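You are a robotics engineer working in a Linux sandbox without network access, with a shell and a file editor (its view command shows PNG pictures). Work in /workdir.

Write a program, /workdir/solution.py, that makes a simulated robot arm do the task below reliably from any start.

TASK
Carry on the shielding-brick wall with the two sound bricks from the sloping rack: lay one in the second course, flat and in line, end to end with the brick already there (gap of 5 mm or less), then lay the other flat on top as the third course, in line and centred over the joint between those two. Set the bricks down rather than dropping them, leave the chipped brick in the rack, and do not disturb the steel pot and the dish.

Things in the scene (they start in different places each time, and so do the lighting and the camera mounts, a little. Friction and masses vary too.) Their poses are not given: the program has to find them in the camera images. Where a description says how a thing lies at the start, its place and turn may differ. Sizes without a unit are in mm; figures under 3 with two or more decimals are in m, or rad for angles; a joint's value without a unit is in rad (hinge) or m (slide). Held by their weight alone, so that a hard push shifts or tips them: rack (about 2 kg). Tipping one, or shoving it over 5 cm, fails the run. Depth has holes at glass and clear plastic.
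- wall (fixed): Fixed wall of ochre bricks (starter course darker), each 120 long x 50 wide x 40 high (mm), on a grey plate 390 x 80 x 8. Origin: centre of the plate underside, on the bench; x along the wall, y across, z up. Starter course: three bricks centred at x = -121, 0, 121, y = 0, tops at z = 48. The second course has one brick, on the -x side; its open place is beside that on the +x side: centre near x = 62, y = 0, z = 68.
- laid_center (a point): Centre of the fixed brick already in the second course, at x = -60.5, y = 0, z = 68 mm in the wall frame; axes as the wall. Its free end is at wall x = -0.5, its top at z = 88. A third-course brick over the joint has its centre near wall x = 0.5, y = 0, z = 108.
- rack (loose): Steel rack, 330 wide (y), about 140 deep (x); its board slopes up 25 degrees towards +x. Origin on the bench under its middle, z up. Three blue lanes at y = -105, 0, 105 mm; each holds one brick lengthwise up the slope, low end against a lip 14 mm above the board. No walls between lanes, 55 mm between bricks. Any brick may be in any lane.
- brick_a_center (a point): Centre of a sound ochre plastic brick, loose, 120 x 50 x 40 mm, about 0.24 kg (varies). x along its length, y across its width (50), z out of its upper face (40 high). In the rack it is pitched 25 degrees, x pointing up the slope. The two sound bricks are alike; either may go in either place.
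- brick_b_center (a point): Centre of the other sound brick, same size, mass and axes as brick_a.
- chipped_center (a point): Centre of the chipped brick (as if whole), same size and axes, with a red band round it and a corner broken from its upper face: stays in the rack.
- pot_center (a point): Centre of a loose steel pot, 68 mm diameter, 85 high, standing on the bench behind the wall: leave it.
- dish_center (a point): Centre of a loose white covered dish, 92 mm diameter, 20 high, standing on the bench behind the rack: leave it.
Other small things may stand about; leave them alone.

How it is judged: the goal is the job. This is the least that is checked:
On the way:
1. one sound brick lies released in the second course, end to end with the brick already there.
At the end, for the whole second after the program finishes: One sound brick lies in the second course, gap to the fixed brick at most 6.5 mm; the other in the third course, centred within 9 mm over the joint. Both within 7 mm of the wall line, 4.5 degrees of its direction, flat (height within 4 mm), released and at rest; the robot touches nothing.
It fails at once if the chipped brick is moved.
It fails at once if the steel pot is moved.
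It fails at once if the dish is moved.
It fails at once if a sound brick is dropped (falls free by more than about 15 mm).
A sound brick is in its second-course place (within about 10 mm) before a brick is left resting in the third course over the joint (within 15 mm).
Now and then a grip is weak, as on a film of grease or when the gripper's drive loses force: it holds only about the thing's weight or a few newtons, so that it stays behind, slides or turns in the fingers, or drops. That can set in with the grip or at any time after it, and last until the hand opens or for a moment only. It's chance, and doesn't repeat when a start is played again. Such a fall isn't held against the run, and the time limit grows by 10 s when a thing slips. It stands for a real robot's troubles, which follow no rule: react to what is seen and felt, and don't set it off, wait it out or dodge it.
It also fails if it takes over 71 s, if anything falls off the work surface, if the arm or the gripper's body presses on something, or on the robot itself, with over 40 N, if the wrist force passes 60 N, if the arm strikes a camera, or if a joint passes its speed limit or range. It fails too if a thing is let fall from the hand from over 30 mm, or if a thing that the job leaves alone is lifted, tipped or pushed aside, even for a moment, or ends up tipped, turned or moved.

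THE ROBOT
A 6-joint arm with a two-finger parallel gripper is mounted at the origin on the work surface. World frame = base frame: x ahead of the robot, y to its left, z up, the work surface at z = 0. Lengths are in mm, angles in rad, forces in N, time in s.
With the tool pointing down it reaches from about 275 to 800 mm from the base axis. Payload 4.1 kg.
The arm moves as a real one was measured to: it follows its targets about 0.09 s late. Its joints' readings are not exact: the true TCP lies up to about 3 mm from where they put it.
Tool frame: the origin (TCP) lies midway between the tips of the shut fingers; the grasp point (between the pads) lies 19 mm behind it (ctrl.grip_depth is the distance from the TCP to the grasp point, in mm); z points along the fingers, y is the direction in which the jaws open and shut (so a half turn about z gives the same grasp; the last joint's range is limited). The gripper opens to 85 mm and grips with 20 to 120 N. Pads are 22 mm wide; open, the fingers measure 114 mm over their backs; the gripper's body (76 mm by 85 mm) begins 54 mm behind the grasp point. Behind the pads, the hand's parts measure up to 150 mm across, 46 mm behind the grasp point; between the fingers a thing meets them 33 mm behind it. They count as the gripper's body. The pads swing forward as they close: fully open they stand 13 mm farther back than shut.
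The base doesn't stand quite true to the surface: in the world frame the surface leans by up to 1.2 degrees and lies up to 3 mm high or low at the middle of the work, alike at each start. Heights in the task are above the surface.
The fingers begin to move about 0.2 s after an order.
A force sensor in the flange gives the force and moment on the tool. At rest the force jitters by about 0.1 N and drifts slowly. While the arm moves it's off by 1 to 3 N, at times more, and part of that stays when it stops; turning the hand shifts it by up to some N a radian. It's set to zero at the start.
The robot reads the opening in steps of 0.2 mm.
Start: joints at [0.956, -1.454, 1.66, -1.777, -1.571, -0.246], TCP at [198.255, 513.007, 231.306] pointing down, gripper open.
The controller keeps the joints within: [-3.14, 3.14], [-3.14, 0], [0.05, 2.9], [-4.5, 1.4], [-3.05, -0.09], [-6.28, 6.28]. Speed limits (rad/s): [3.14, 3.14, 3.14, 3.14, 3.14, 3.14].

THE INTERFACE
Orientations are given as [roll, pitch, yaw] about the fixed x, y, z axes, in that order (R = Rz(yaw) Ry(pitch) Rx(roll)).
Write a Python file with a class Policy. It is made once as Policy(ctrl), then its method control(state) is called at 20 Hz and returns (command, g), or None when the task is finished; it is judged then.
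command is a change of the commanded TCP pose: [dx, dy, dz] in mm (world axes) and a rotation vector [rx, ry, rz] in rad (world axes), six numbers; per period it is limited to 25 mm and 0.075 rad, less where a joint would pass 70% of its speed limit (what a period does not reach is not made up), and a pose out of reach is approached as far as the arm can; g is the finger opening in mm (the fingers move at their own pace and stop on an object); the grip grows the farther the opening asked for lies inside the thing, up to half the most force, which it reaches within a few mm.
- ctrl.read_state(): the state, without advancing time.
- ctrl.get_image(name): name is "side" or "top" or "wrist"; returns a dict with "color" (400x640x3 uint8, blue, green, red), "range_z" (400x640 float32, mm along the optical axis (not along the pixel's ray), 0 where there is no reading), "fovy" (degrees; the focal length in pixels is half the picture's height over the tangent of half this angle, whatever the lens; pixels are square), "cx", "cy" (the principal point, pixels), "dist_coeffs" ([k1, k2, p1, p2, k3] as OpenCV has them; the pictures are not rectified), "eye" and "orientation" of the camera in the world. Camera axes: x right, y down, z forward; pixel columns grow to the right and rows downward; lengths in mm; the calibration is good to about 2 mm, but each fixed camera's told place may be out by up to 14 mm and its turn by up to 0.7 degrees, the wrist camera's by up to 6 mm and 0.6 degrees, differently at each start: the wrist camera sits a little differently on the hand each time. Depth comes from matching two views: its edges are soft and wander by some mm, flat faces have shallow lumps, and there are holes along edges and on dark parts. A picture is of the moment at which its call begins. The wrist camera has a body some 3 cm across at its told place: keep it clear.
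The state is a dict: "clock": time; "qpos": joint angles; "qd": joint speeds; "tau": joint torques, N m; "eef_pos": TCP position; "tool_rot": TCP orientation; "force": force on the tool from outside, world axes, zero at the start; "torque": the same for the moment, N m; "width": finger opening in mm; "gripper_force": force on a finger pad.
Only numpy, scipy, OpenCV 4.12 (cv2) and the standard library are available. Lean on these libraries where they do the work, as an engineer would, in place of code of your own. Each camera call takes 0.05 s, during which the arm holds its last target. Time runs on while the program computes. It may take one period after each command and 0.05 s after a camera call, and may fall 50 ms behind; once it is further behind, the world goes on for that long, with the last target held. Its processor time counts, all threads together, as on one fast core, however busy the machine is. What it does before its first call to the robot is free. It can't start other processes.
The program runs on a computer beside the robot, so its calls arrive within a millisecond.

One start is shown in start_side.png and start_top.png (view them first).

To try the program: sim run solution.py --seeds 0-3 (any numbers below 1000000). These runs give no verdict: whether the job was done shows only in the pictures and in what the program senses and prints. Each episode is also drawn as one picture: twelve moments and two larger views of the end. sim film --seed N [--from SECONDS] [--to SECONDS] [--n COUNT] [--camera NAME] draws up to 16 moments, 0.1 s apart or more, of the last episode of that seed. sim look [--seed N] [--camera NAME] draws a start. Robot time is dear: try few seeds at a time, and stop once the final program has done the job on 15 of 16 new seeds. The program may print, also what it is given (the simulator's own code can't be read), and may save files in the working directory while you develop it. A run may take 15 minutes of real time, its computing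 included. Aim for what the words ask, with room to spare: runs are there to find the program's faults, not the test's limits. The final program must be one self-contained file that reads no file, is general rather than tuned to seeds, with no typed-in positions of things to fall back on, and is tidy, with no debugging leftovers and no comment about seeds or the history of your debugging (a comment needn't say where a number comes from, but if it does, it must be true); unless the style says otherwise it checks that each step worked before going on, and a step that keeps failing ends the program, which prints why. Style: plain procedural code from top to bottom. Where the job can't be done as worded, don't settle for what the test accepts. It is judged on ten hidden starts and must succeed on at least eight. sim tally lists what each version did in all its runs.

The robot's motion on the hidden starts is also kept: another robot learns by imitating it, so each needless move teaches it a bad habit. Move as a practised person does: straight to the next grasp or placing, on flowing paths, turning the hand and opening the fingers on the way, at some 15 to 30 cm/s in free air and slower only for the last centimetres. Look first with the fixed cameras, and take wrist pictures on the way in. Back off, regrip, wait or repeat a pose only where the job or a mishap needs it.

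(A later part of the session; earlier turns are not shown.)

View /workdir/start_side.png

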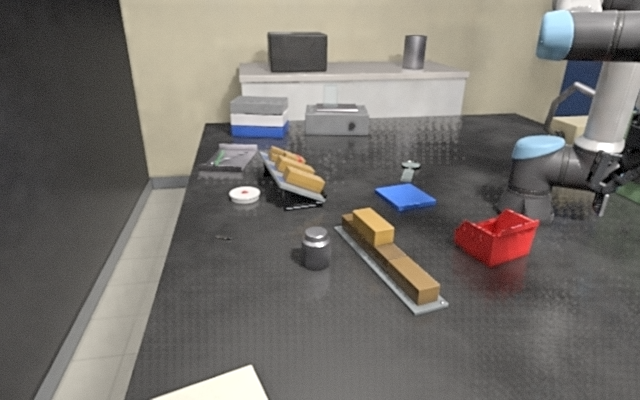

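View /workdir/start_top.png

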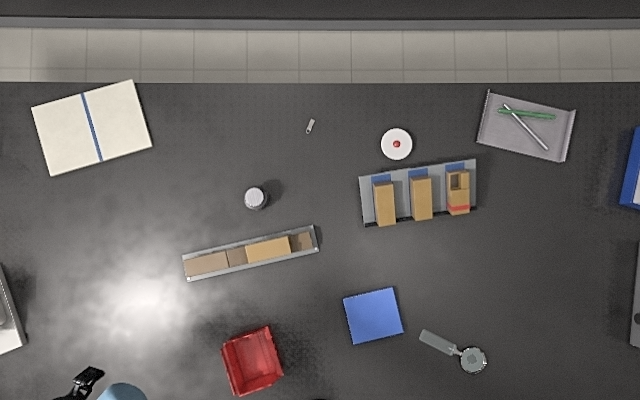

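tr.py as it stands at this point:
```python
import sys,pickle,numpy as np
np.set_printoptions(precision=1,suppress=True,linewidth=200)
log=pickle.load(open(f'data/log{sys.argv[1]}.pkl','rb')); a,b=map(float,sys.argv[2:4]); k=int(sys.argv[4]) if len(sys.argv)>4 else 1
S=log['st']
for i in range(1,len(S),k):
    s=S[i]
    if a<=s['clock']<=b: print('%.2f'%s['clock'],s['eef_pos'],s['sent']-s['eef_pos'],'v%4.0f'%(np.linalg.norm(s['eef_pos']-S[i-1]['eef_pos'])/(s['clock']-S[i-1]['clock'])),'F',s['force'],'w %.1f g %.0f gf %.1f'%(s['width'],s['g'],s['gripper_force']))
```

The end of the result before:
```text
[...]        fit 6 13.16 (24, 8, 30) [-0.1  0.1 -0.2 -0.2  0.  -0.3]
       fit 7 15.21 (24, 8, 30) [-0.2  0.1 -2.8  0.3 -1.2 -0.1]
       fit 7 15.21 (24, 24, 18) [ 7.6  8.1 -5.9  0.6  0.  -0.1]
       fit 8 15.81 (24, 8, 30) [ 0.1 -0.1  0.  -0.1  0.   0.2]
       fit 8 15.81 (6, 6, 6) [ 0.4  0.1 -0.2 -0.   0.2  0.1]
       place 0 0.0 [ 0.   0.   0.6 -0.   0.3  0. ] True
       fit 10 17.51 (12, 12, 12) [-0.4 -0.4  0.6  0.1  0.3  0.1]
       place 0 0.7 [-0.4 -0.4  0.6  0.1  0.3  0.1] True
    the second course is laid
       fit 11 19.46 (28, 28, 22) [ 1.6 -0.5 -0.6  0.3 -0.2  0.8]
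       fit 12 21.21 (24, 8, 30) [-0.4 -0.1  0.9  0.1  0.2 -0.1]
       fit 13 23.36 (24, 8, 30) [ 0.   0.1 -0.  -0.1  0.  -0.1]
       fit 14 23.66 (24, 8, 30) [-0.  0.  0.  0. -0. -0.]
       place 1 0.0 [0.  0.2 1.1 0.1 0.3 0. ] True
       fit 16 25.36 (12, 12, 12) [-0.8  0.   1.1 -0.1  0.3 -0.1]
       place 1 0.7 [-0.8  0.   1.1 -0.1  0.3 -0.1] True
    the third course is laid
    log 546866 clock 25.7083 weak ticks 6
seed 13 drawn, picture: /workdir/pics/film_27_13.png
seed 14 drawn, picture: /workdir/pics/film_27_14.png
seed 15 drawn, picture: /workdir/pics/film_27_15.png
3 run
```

```bash
cd /workdir; python3 tr.py 570007 4.9 7.0; echo; python3 tr.py 570007 11.5 15.2 2; echo;  python3 tr.py 570007 24.1 24.9; echo; python3 tr.py 546866 13 15.3; sim film --seed 13 --from 5 --to 17 --n 16 --camera side
```

```text
4.91 [576.9 107.9 148.8] [-11.6 -17.2   0.4] v 266 F [ 4.1  2.4 -2.7] w 49.1 g 35 gf 64.0
4.96 [569.5  96.8 148.9] [-11.6 -17.2   0.4] v 266 F [ 3.2  2.8 -1.8] w 49.1 g 35 gf 64.0
5.01 [562.1  85.8 149. ] [-11.6 -17.2   0.3] v 266 F [ 3.3  1.7 -1.9] w 49.1 g 35 gf 64.0
5.06 [554.7  74.8 149.1] [-11.7 -17.2   0.4] v 266 F [ 4.3  1.8 -2. ] w 49.1 g 35 gf 64.0
5.11 [547.3  63.7 149.2] [-11.7 -17.2   0.3] v 266 F [ 3.7  1.7 -2.2] w 49.1 g 35 gf 64.0
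5.16 [539.9  52.7 149.3] [-11.7 -17.2   0.3] v 266 F [ 5.   2.5 -1.6] w 49.1 g 35 gf 64.0
5.21 [532.5  41.6 149.4] [-11.7 -17.2   0.4] v 266 F [ 4.2  2.9 -1.8] w 49.1 g 35 gf 64.0
5.26 [525.1  30.6 149.6] [-11.7 -17.2   0.3] v 266 F [ 4.1  2.6 -1.4] w 49.1 g 35 gf 64.0
5.31 [517.7  19.6 149.7] [-11.7 -17.2   0.3] v 266 F [ 5.   2.1 -1.8] w 49.1 g 35 gf 64.0
5.36 [510.2   8.5 149.8] [-11.7 -17.2   0.3] v 266 F [ 4.5  0.4 -1.1] w 49.1 g 35 gf 64.0
5.41 [502.8  -2.5 149.9] [-11.6 -17.1   0.3] v 266 F [ 4.   0.8 -2.4] w 49.1 g 35 gf 64.0
5.46 [495.5 -13.5 150. ] [-11.3 -16.6   0.3] v 264 F [ 4.2  2.  -1.7] w 49.1 g 35 gf 64.0
5.51 [488.3 -24.1 150.1] [-10.4 -15.4   0.3] v 256 F [ 4.7  1.  -1.6] w 49.1 g 35 gf 64.0
5.56 [481.7 -34.  150.2] [ -9.2 -13.6  -0.1] v 238 F [ 4.5  0.  -1.4] w 49.1 g 35 gf 64.0
5.61 [476.  -42.7 150.2] [ -7.8 -11.2  -0.9] v 209 F [4.3 0.6 1.3] w 52.7 g 35 gf 0.0
5.66 [471.1 -50.  149.7] [-6.1 -8.7 -1.9] v 175 F [ 3.6  0.4 -0.5] w 53.0 g 35 gf 0.0
5.71 [467.4 -55.6 148.6] [-4.3 -6.1 -3. ] v 138 F [ 5.  -0.2  0.2] w 53.0 g 35 gf 0.0
5.76 [464.7 -59.7 146.8] [-2.8 -3.7 -4. ] v 103 F [ 5.5 -0.2 -0.1] w 53.0 g 35 gf 0.0
5.81 [463.  -62.2 144.4] [-1.5 -1.8 -4.7] v  78 F [4.6 0.3 0.7] w 47.1 g 35 gf 0.0
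5.91 [461.6 -64.  140.2] [-0.  -0.1 -0.5] v  47 F [3.8 1.  0.2] w 35.2 g 35 gf 0.0
5.96 [461.5 -64.1 139.8] [0.1 0.  0.2] v   9 F [4.4 0.9 0.2] w 35.0 g 35 gf 0.0
6.01 [461.5 -64.1 139.9] [0.1 0.  0.7] v   2 F [4.4 1.2 0.2] w 35.0 g 35 gf 0.0
6.06 [461.5 -64.1 140.3] [0.  0.  1.3] v   9 F [4.7 0.9 0.3] w 35.0 g 35 gf 0.0
6.11 [461.5 -64.1 141.1] [0.  0.  1.9] v  16 F [ 4.6  1.4 -0.1] w 35.0 g 35 gf 0.0
6.16 [461.5 -64.  142.3] [0.  0.  2.4] v  24 F [5.  0.7 0. ] w 35.0 g 35 gf 0.0
6.21 [461.5 -64.  143.8] [ 0.  -0.   2.5] v  29 F [4.9 1.4 1. ] w 35.0 g 35 gf 0.0
6.26 [461.5 -64.  145.4] [-0.   0.   2.4] v  32 F [4.5 1.1 0.5] w 35.0 g 35 gf 0.0
6.31 [461.5 -64.  146.9] [-0.   0.   1.9] v  30 F [5.1 0.8 0.7] w 35.0 g 35 gf 0.0
6.36 [461.6 -63.9 148.1] [-0.   0.   1.3] v  24 F [4.9 0.6 0.4] w 35.0 g 35 gf 0.0
6.41 [461.6 -63.9 149. ] [-0.1  0.   0.7] v  18 F [5.2 0.7 0.6] w 35.0 g 35 gf 0.0
6.46 [461.5 -63.9 149.5] [-0.   0.   0.2] v   9 F [5.  0.4 0.7] w 35.0 g 35 gf 0.0
6.51 [461.6 -63.9 149.7] [-0.1  0.   0. ] v   4 F [5.2 0.5 0.5] w 35.0 g 35 gf 0.0
6.56 [461.5 -63.9 149.7] [-0.  0. -0.] v   1 F [5.3 0.6 0.5] w 35.0 g 35 gf 0.0
6.61 [461.5 -63.9 149.7] [-0.  0. -0.] v   0 F [5.4 0.5 0.4] w 35.0 g 35 gf 0.0
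6.66 [461.5 -63.9 149.7] [ 0.  -0.   0.1] v   0 F [5.4 0.3 0. ] w 35.0 g 64 gf 0.0
6.71 [461.5 -63.9 149.8] [ 0.1 -0.   1.1] v   2 F [ 5.   0.7 -0.2] w 35.0 g 64 gf 0.0
6.76 [461.4 -63.9 150.5] [0.1 0.  2.9] v  13 F [ 4.7  0.5 -0.7] w 35.0 g 64 gf 0.0
6.81 [461.4 -63.8 152.3] [0.1 0.  5.4] v  36 F [ 4.9 -0.2 -0.8] w 35.0 g 64 gf 0.0
6.86 [461.3 -63.8 155.5] [0.2 0.  7.9] v  65 F [ 4.8 -0.2 -1.1] w 41.0 g 64 gf 0.0
6.91 [461.3 -63.7 160.4] [0.1 0.1 9.7] v  97 F [ 4.4  0.8 -0.7] w 48.3 g 64 gf 0.0
6.96 [461.3 -63.7 166.4] [ 0.   0.1 10.4] v 120 F [ 4.3  0.6 -1.1] w 55.6 g 64 gf 0.0

11.51 [449.6 159.3 126.3] [ -0.   -0.4 -18.3] v 214 F [ 2.1  1.7 -0.7] w 38.6 g 25 gf 60.6
11.61 [449.6 158.9 102.9] [  0.1  -0.4 -17.4] v 236 F [ 2.8  1.4 -2.3] w 38.6 g 25 gf 60.6
11.71 [449.6 158.5  81.6] [  0.3  -0.2 -12.5] v 200 F [ 2.4  1.2 -2.4] w 38.6 g 25 gf 60.5
11.81 [449.5 158.2  67.2] [ 0.3 -0.  -5.9] v 124 F [ 2.5  1.4 -2.2] w 38.6 g 25 gf 60.5
11.91 [449.6 158.1  60.6] [ 0.3  0.  -1.6] v  48 F [ 3.2  1.4 -2.1] w 38.6 g 25 gf 60.6
12.01 [449.7 158.1  58.1] [ 0.2 -0.  -2.4] v  24 F [ 3.   1.4 -1.4] w 38.6 g 25 gf 60.6
12.11 [449.8 158.1  54.2] [ 0.2 -0.1 -3.6] v  44 F [ 2.9  1.1 -1.6] w 38.6 g 25 gf 60.6
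12.21 [449.8 158.   49.6] [ 0.2 -0.1 -2.6] v  45 F [ 2.4  1.8 -1.3] w 38.6 g 25 gf 60.6
12.31 [449.8 157.9  46.5] [ 0.2 -0.  -1. ] v  27 F [ 2.3  1.8 -0.9] w 38.6 g 25 gf 60.6
12.41 [449.8 157.9  45. ] [ 0.2 -0.  -0.5] v  12 F [ 2.8  2.1 -1. ] w 38.6 g 25 gf 60.6
12.51 [449.8 157.9  44. ] [ 0.2 -0.  -0.5] v  10 F [ 2.7  1.7 -1.1] w 38.6 g 25 gf 60.6
12.61 [449.8 157.9  43. ] [ 0.2 -0.  -0.6] v  10 F [ 3.   1.4 -1.5] w 38.6 g 25 gf 60.6
12.71 [449.8 157.9  42. ] [ 0.2 -0.  -0.6] v  10 F [ 2.9  1.5 -1.2] w 38.6 g 25 gf 60.6
12.81 [449.8 157.9  41. ] [ 0.2 -0.  -0.6] v  10 F [ 2.6  1.3 -1. ] w 38.6 g 25 gf 60.6
12.91 [449.8 157.9  40. ] [ 0.2 -0.  -0.6] v  10 F [ 2.6  1.1 -0.6] w 38.6 g 25 gf 60.6
13.01 [449.8 157.8  39. ] [ 0.2 -0.  -0.6] v  10 F [ 2.6  1.5 -0.3] w 38.6 g 25 gf 60.6
13.11 [449.8 157.8  38. ] [ 0.2 -0.  -0.6] v  10 F [ 2.3  1.1 -0.3] w 38.6 g 25 gf 60.6
13.21 [449.8 157.8  37. ] [ 0.2 -0.  -0.6] v  10 F [ 2.4  1.3 -0.6] w 38.6 g 25 gf 60.6
13.31 [449.8 157.8  36. ] [ 0.2 -0.  -0.6] v  10 F [ 3.1  1.1 -0.3] w 38.6 g 25 gf 60.6
13.41 [449.9 157.8  35.1] [ 0.1 -0.  -0.7] v   8 F [3.4 1.3 2. ] w 38.6 g 25 gf 60.8
13.51 [450.  157.7  35. ] [-0.1  0.   0.1] v   2 F [2.7 1.2 3. ] w 38.6 g 55 gf 60.9
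13.61 [449.9 157.8  35.1] [-0. -0. -0.] v   1 F [3.  1.1 1.6] w 38.6 g 55 gf 60.9
13.71 [449.9 157.8  35. ] [ 0.1 -0.   0.1] v   2 F [2.7 1.  1.3] w 44.5 g 55 gf 0.1
13.81 [449.8 157.9  35. ] [-0.   0.2  0.3] v   2 F [3.1 1.2 0.6] w 54.6 g 55 gf 0.2
13.91 [449.5 158.5  35.6] [-0.6  1.6  1.5] v  14 F [2.7 0.9 0.2] w 54.6 g 55 gf 0.2
14.01 [448.3 161.1  37.9] [-1.5  3.6  3.3] v  45 F [ 2.4  0.8 -0.1] w 54.6 g 55 gf 0.2
14.11 [445.9 166.2  42.4] [-2.3  5.4  4.9] v  81 F [ 3.4  0.7 -0.3] w 54.6 g 55 gf 0.2
14.21 [442.8 173.3  48.7] [-2.7  6.1  5.5] v 105 F [ 2.7  1.  -0.1] w 54.6 g 55 gf 0.0
14.31 [439.4 180.9  55.4] [-2.5  5.4  4.8] v 106 F [ 2.2  0.7 -0.4] w 54.6 g 55 gf 0.0
14.41 [436.5 187.3  61.3] [-1.7  3.6  4.2] v  85 F [3.4 2.4 0.3] w 54.6 g 55 gf 0.0
14.51 [434.6 191.3  67.2] [-0.7  1.7  7. ] v  75 F [ 2.9  1.8 -1.1] w 54.6 g 55 gf 0.0
14.61 [433.7 193.1  77.5] [-0.1  0.5 12.4] v 119 F [ 3.1  0.4 -1.3] w 54.6 g 55 gf 0.0
14.71 [433.5 193.6  94.4] [-0.   0.3 16.8] v 185 F [ 2.5  0.9 -0.4] w 54.6 g 55 gf 0.0
14.81 [433.5 194.  115.8] [-0.1  0.2 16.8] v 218 F [2.3 1.3 1. ] w 54.6 g 55 gf 0.0
14.91 [433.6 194.3 135.8] [-0.1 -0.2 12.1] v 190 F [2.2 1.6 0.2] w 54.6 g 55 gf 0.0
15.01 [433.6 194.1 149.1] [ 0.3 -0.9  5.3] v 112 F [2.7 1.6 0.7] w 54.6 g 55 gf 0.0
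15.11 [434.1 193.  154. ] [ 0.8 -1.6  0.4] v  33 F [2.9 1.5 0.4] w 54.6 g 85 gf 0.0

24.11 [648.5 142.3  60.8] [0.1 0.  0.1] v   3 F [ 1.   2.2 -1.1] w 58.7 g 35 gf 0.0
24.16 [648.6 142.4  60.9] [ 0.  -0.1  0.1] v   3 F [ 0.7  3.1 -0. ] w 51.2 g 35 gf 0.2
24.21 [648.8 142.3  61.3] [-0.2 -0.  -0.3] v   9 F [ 4.2  2.  -2. ] w 49.1 g 35 gf 64.9
24.26 [648.8 142.3  61.2] [-0.2 -0.  -0.2] v   1 F [ 3.3  2.3 -0.4] w 49.1 g 35 gf 64.9
24.31 [648.8 142.3  61.3] [-0.2 -0.   0.6] v   1 F [ 4.2  2.7 -1.8] w 49.1 g 35 gf 65.0
24.36 [648.6 142.3  61.6] [-0.   0.   2.4] v   7 F [ 3.4  2.1 -4.8] w 49.1 g 35 gf 64.4
24.41 [648.3 142.3  62.6] [0.3 0.1 5.1] v  22 F [ 0.8  2.1 -4.8] w 49.1 g 35 gf 64.5
24.46 [648.1 142.4  65.3] [0.4 0.1 8. ] v  54 F [ 1.4  2.3 -3.3] w 49.8 g 35 gf 14.5
24.51 [648.2 142.5  70. ] [ 0.3  0.1 10.8] v  94 F [ 2.6  2.6 -2. ] w 49.8 g 35 gf 8.5
24.56 [648.2 142.5  76.4] [ 0.2  0.2 13.3] v 129 F [ 1.8  2.3 -2.3] w 49.8 g 35 gf 6.9
24.61 [648.3 142.6  84.5] [ 0.1  0.3 15.2] v 161 F [ 0.6  3.  -2.9] w 49.8 g 35 gf 4.9
24.71 [648.8 142.9  98.6] [-0.4 -0.1  1.1] v 141 F [1.2 2.4 0.5] w 40.3 g 35 gf 0.0
24.76 [648.7 143.   99.9] [-0.3 -0.1 -0. ] v  26 F [ 0.7  2.2 -0.6] w 35.2 g 64 gf 0.0
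24.81 [648.5 142.9 100.1] [-0.1 -0.   0.8] v   5 F [ 0.7  2.2 -1.4] w 35.0 g 64 gf 0.0
24.86 [648.3 142.9 100.5] [0.  0.  2.8] v  10 F [ 0.5  2.3 -1.8] w 35.0 g 64 gf 0.0

13.01 [745.  -36.6  37.1] [ 0.7  0.2 18.2] v 180 F [ 0.8 -1.8 -3.6] w 49.0 g 35 gf 65.8
13.06 [745.2 -36.5  48. ] [ 0.7  0.2 20.4] v 218 F [ 0.9 -1.6 -3. ] w 49.0 g 35 gf 65.8
13.11 [745.5 -36.3  60.3] [ 0.6  0.3 21.6] v 247 F [-0.3 -2.2 -3.4] w 49.0 g 35 gf 65.8
13.16 [745.7 -36.2  73.6] [ 0.5  0.3 21.8] v 265 F [ 0.8 -1.4 -2.4] w 49.0 g 35 gf 65.8
13.26 [746.7 -35.9  94.5] [-0.3  0.4 13.5] v 209 F [ 1.3 -2.3 -3. ] w 49.0 g 35 gf 65.9
13.31 [746.  -35.6 101.8] [ 0.2  0.7 17.3] v 148 F [ 0.7 -2.6 -4.4] w 49.0 g 35 gf 65.8
13.36 [745.9 -35.2 112. ] [-0.4  1.6 16.4] v 203 F [ 0.5 -1.8 -2.1] w 49.0 g 35 gf 65.8
13.41 [745.7 -34.2 122.2] [-1.5  3.1 13.4] v 206 F [ 0.8 -1.5 -1.1] w 49.0 g 35 gf 65.8
13.46 [744.8 -32.4 130.8] [-2.8  4.9  9.9] v 175 F [ 0.8 -2.6 -1.2] w 49.0 g 35 gf 65.8
13.51 [743.1 -29.5 137.1] [-4.   6.8  6.6] v 144 F [ 1.3 -1.7 -2.2] w 49.0 g 35 gf 65.8
13.56 [740.6 -25.3 141.3] [-5.2  8.8  4. ] v 129 F [ 0.6 -3.3 -2. ] w 49.0 g 35 gf 65.8
13.61 [737.4 -19.9 143.9] [-6.4 10.5  1.9] v 135 F [ 0.9 -3.9 -2.1] w 49.0 g 35 gf 65.8
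13.66 [733.3 -13.4 145. ] [-7.2 11.9  1. ] v 156 F [ 0.9 -3.4 -2.4] w 49.0 g 35 gf 65.8
13.71 [728.7  -5.9 145.5] [-7.8 12.8  0.7] v 176 F [ 1.1 -3.9 -4. ] w 49.0 g 35 gf 65.7
13.76 [723.7   2.1 145.7] [-8.  13.1  0.7] v 189 F [ 0.3 -2.6 -3.5] w 49.0 g 35 gf 65.7
13.81 [718.6  10.5 145.8] [-8.  13.2  0.7] v 196 F [ 0.8 -3.1 -1.8] w 49.0 g 35 gf 65.7
13.86 [713.4  18.9 146. ] [-8.  13.2  0.7] v 197 F [ 1.  -2.1 -2.6] w 49.0 g 35 gf 65.7
13.91 [708.2  27.3 146.2] [-8.  13.2  0.7] v 198 F [ 0.3 -1.  -1.9] w 49.0 g 35 gf 65.7
13.96 [703.1  35.7 146.4] [-8.  13.1  0.6] v 197 F [ 0.7 -2.4 -3.7] w 49.0 g 35 gf 65.4
14.01 [697.9  44.1 146.5] [-8.  13.1  0.7] v 198 F [ 0.9 -2.5 -2.8] w 49.0 g 35 gf 65.4
14.06 [692.7  52.5 146.7] [-8.  13.1  0.7] v 197 F [ 0.5 -2.2 -1.4] w 49.5 g 35 gf 30.4
14.11 [687.5  60.8 146.9] [-8.  13.2  0.6] v 197 F [-0.1 -2.9 -2.3] w 49.6 g 35 gf 26.1
14.16 [682.3  69.3 147.1] [-8.  13.1  0.6] v 198 F [ 1.1 -3.4 -3.1] w 48.8 g 35 gf 69.3
14.21 [677.2  77.6 147.2] [-8.  13.1  0.6] v 197 F [ 0.2 -4.1 -1.9] w 48.8 g 35 gf 69.3
14.26 [672.   86.  147.4] [-8.  13.2  0.6] v 197 F [-0.  -3.8 -2.1] w 48.8 g 35 gf 69.4
14.31 [666.8  94.4 147.6] [-8.  13.1  0.6] v 198 F [ 0.6 -3.7 -1.9] w 48.8 g 35 gf 69.4
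14.36 [661.6 102.8 147.8] [-8.  13.2  0.6] v 197 F [ 1.6 -2.7 -1.9] w 48.8 g 35 gf 69.4
14.41 [656.4 111.2 148. ] [-8.  13.2  0.6] v 197 F [ 0.8 -3.6 -2. ] w 48.8 g 35 gf 69.5
14.46 [651.3 119.6 148.1] [-8.  13.2  0.6] v 197 F [-0.7 -3.5 -1.6] w 48.8 g 35 gf 69.5
14.51 [646.1 128.  148.3] [-8.  13.2  0.6] v 197 F [-0.6 -3.3 -1.7] w 48.8 g 35 gf 69.5
14.56 [640.9 136.4 148.5] [-8.  13.2  0.6] v 197 F [-1.  -3.9 -2.4] w 48.8 g 35 gf 69.5
14.61 [635.7 144.8 148.6] [-8.  13.2  0.6] v 197 F [-0.4 -3.8 -2.6] w 48.8 g 35 gf 69.5
14.66 [630.5 153.2 148.8] [-8.  13.2  0.6] v 197 F [-0.1 -3.7 -2.2] w 48.8 g 35 gf 69.6
14.71 [625.4 161.5 149. ] [-8.  13.2  0.6] v 197 F [-0.7 -3.5 -1.9] w 48.8 g 35 gf 69.6
14.76 [620.2 169.9 149.1] [-8.  13.2  0.6] v 197 F [-0.4 -5.2 -2.4] w 48.8 g 35 gf 69.6
14.81 [615.  178.3 149.3] [-8.  13.2  0.6] v 197 F [-0.3 -3.1 -1.6] w 48.8 g 35 gf 69.6
14.86 [609.8 186.7 149.5] [-8.  13.1  0.6] v 197 F [-0.7 -4.3 -2.2] w 48.8 g 35 gf 69.6
14.91 [604.7 195.  149.7] [-7.7 12.7  0.5] v 196 F [-1.  -3.7 -2.2] w 48.8 g 35 gf 69.6
14.96 [599.7 203.1 149.8] [-7.1 11.7  0.2] v 189 F [ 0.3 -3.6 -2.4] w 48.8 g 35 gf 69.6
15.01 [595.1 210.6 149.7] [-6.2 10.3 -0.5] v 176 F [-1.2 -2.5 -1.6] w 48.8 g 35 gf 69.6
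15.06 [591.  217.2 149.2] [-5.2  8.4 -1.5] v 155 F [-0.5 -2.7 -1.3] w 48.8 g 35 gf 69.6
15.11 [587.7 222.6 148.2] [-4.   6.4 -2.6] v 130 F [-0.7 -2.4 -1.5] w 48.8 g 35 gf 69.6
15.16 [585.  226.9 146.4] [-2.7  4.4 -3.6] v 105 F [-1.1 -2.3 -1.9] w 48.8 g 35 gf 69.6
15.21 [583.1 229.8 144.1] [-1.6  2.6 -4.3] v  85 F [-1.5 -2.8 -2.1] w 48.8 g 35 gf 69.6
picture: /workdir/pics/part_1_13.png
```

View /workdir/pics/part_1_13.png

```bash
cd /workdir; cat > ev.py <<'E'
import glob,pickle,os
for f in sorted(glob.glob('data/log*.pkl'),key=os.path.getmtime):
    S=pickle.load(open(f,'rb'))['st']; out=[]; t0=None; prev=False; n=0
    for a,s in zip(S,S[1:]):
        if s['gripper_force']>55 and a['gripper_force']<10 : t0=s['clock']; n+=1
        weak=s['g']<40 and a['gripper_force']>55 and s['gripper_force']<55
        if weak: out.append('+%.2f(gf %.0f w %.1f)'%(s['clock']-t0,s['gripper_force'],s['width']))
    print(f,n,out)
E
python3 ev.py; sim tally
```

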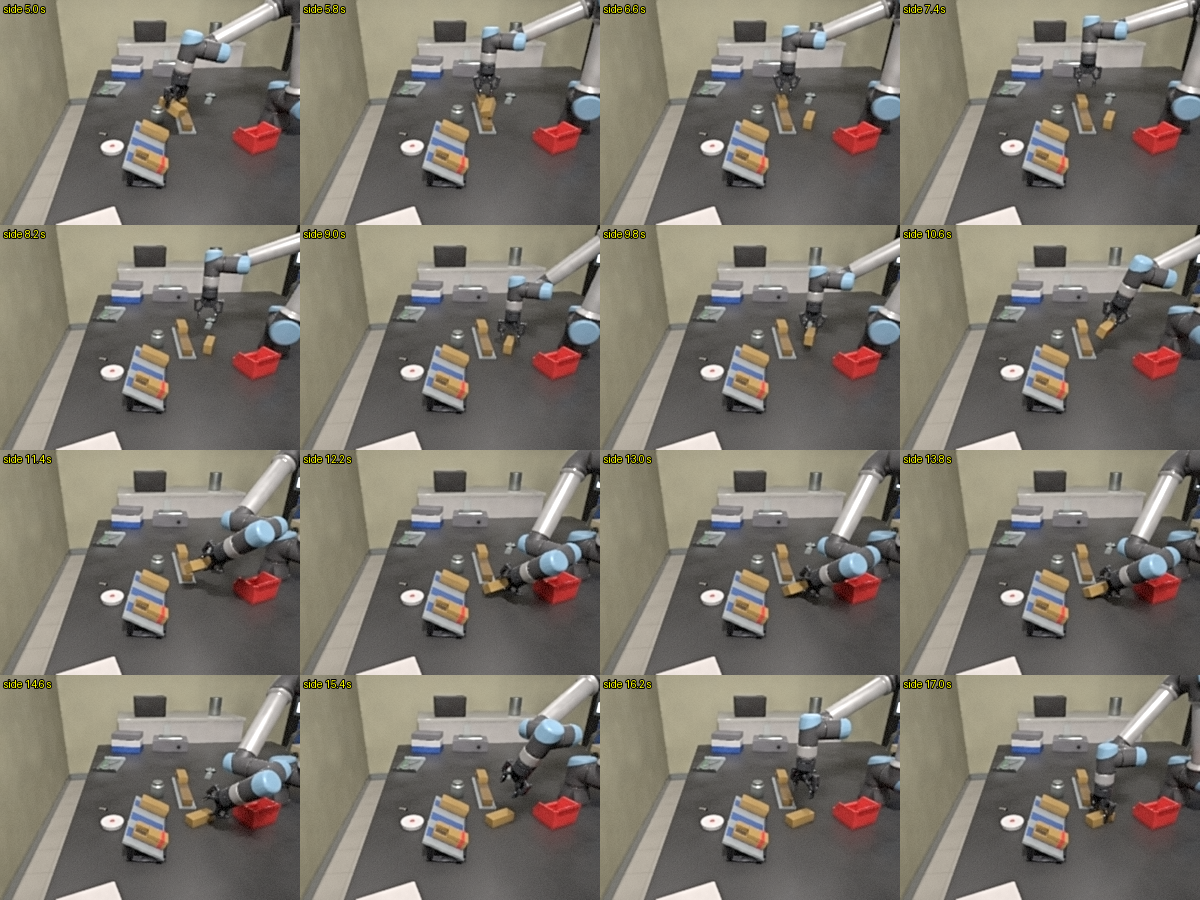

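```text
data/log558146.pkl 2 ['+0.25(gf 30 w 49.6)']
data/log561458.pkl 1 []
data/log534125.pkl 1 []
data/log569190.pkl 1 []
data/log545804.pkl 1 ['+4.00(gf 55 w 49.5)', '+4.15(gf 55 w 49.5)']
data/log529950.pkl 2 []
data/log548325.pkl 2 []
data/log526943.pkl 2 ['+0.20(gf 34 w 49.5)']
data/log572540.pkl 2 []
data/log565262.pkl 2 []
data/log550472.pkl 2 ['+0.25(gf 32 w 49.6)']
data/log549210.pkl 2 []
data/log537673.pkl 2 []
data/log564979.pkl 3 ['+0.20(gf 47 w 49.5)']
data/log546866.pkl 3 ['+2.25(gf 0 w 52.7)', '+1.45(gf 30 w 49.5)']
data/log570007.pkl 5 ['+2.10(gf 0 w 52.7)', '+0.25(gf 15 w 49.8)', '+1.45(gf 28 w 49.6)']
version 1, cap.py: 6 runs, on seeds 0-5; peak wrist force 0 N, highest fall 0 mm, largest shift of a thing to be left alone 0 mm
version 2, dev.py: 2 runs, on seeds 0-1; peak wrist force 6 N, highest fall 0 mm, largest shift of a thing to be left alone 1 mm
version 3, dev.py: 6 runs, on seeds 1-6; peak wrist force 19 N, highest fall 0 mm, largest shift of a thing to be left alone 0 mm
version 4, dev.py: 2 runs, on seeds 1-2; peak wrist force 0 N, highest fall 0 mm, largest shift of a thing to be left alone 0 mm
version 5, dev.py: 8 runs, on seeds 1-2,7-12; peak wrist force 16 N, highest fall 2 mm, largest shift of a thing to be left alone 2 mm
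version 6, devd.py: 3 runs, on seeds 13-15; peak wrist force 11 N, highest fall 63 mm, largest shift of a thing to be left alone 1 mm
The program as it stands hasn't run.
```

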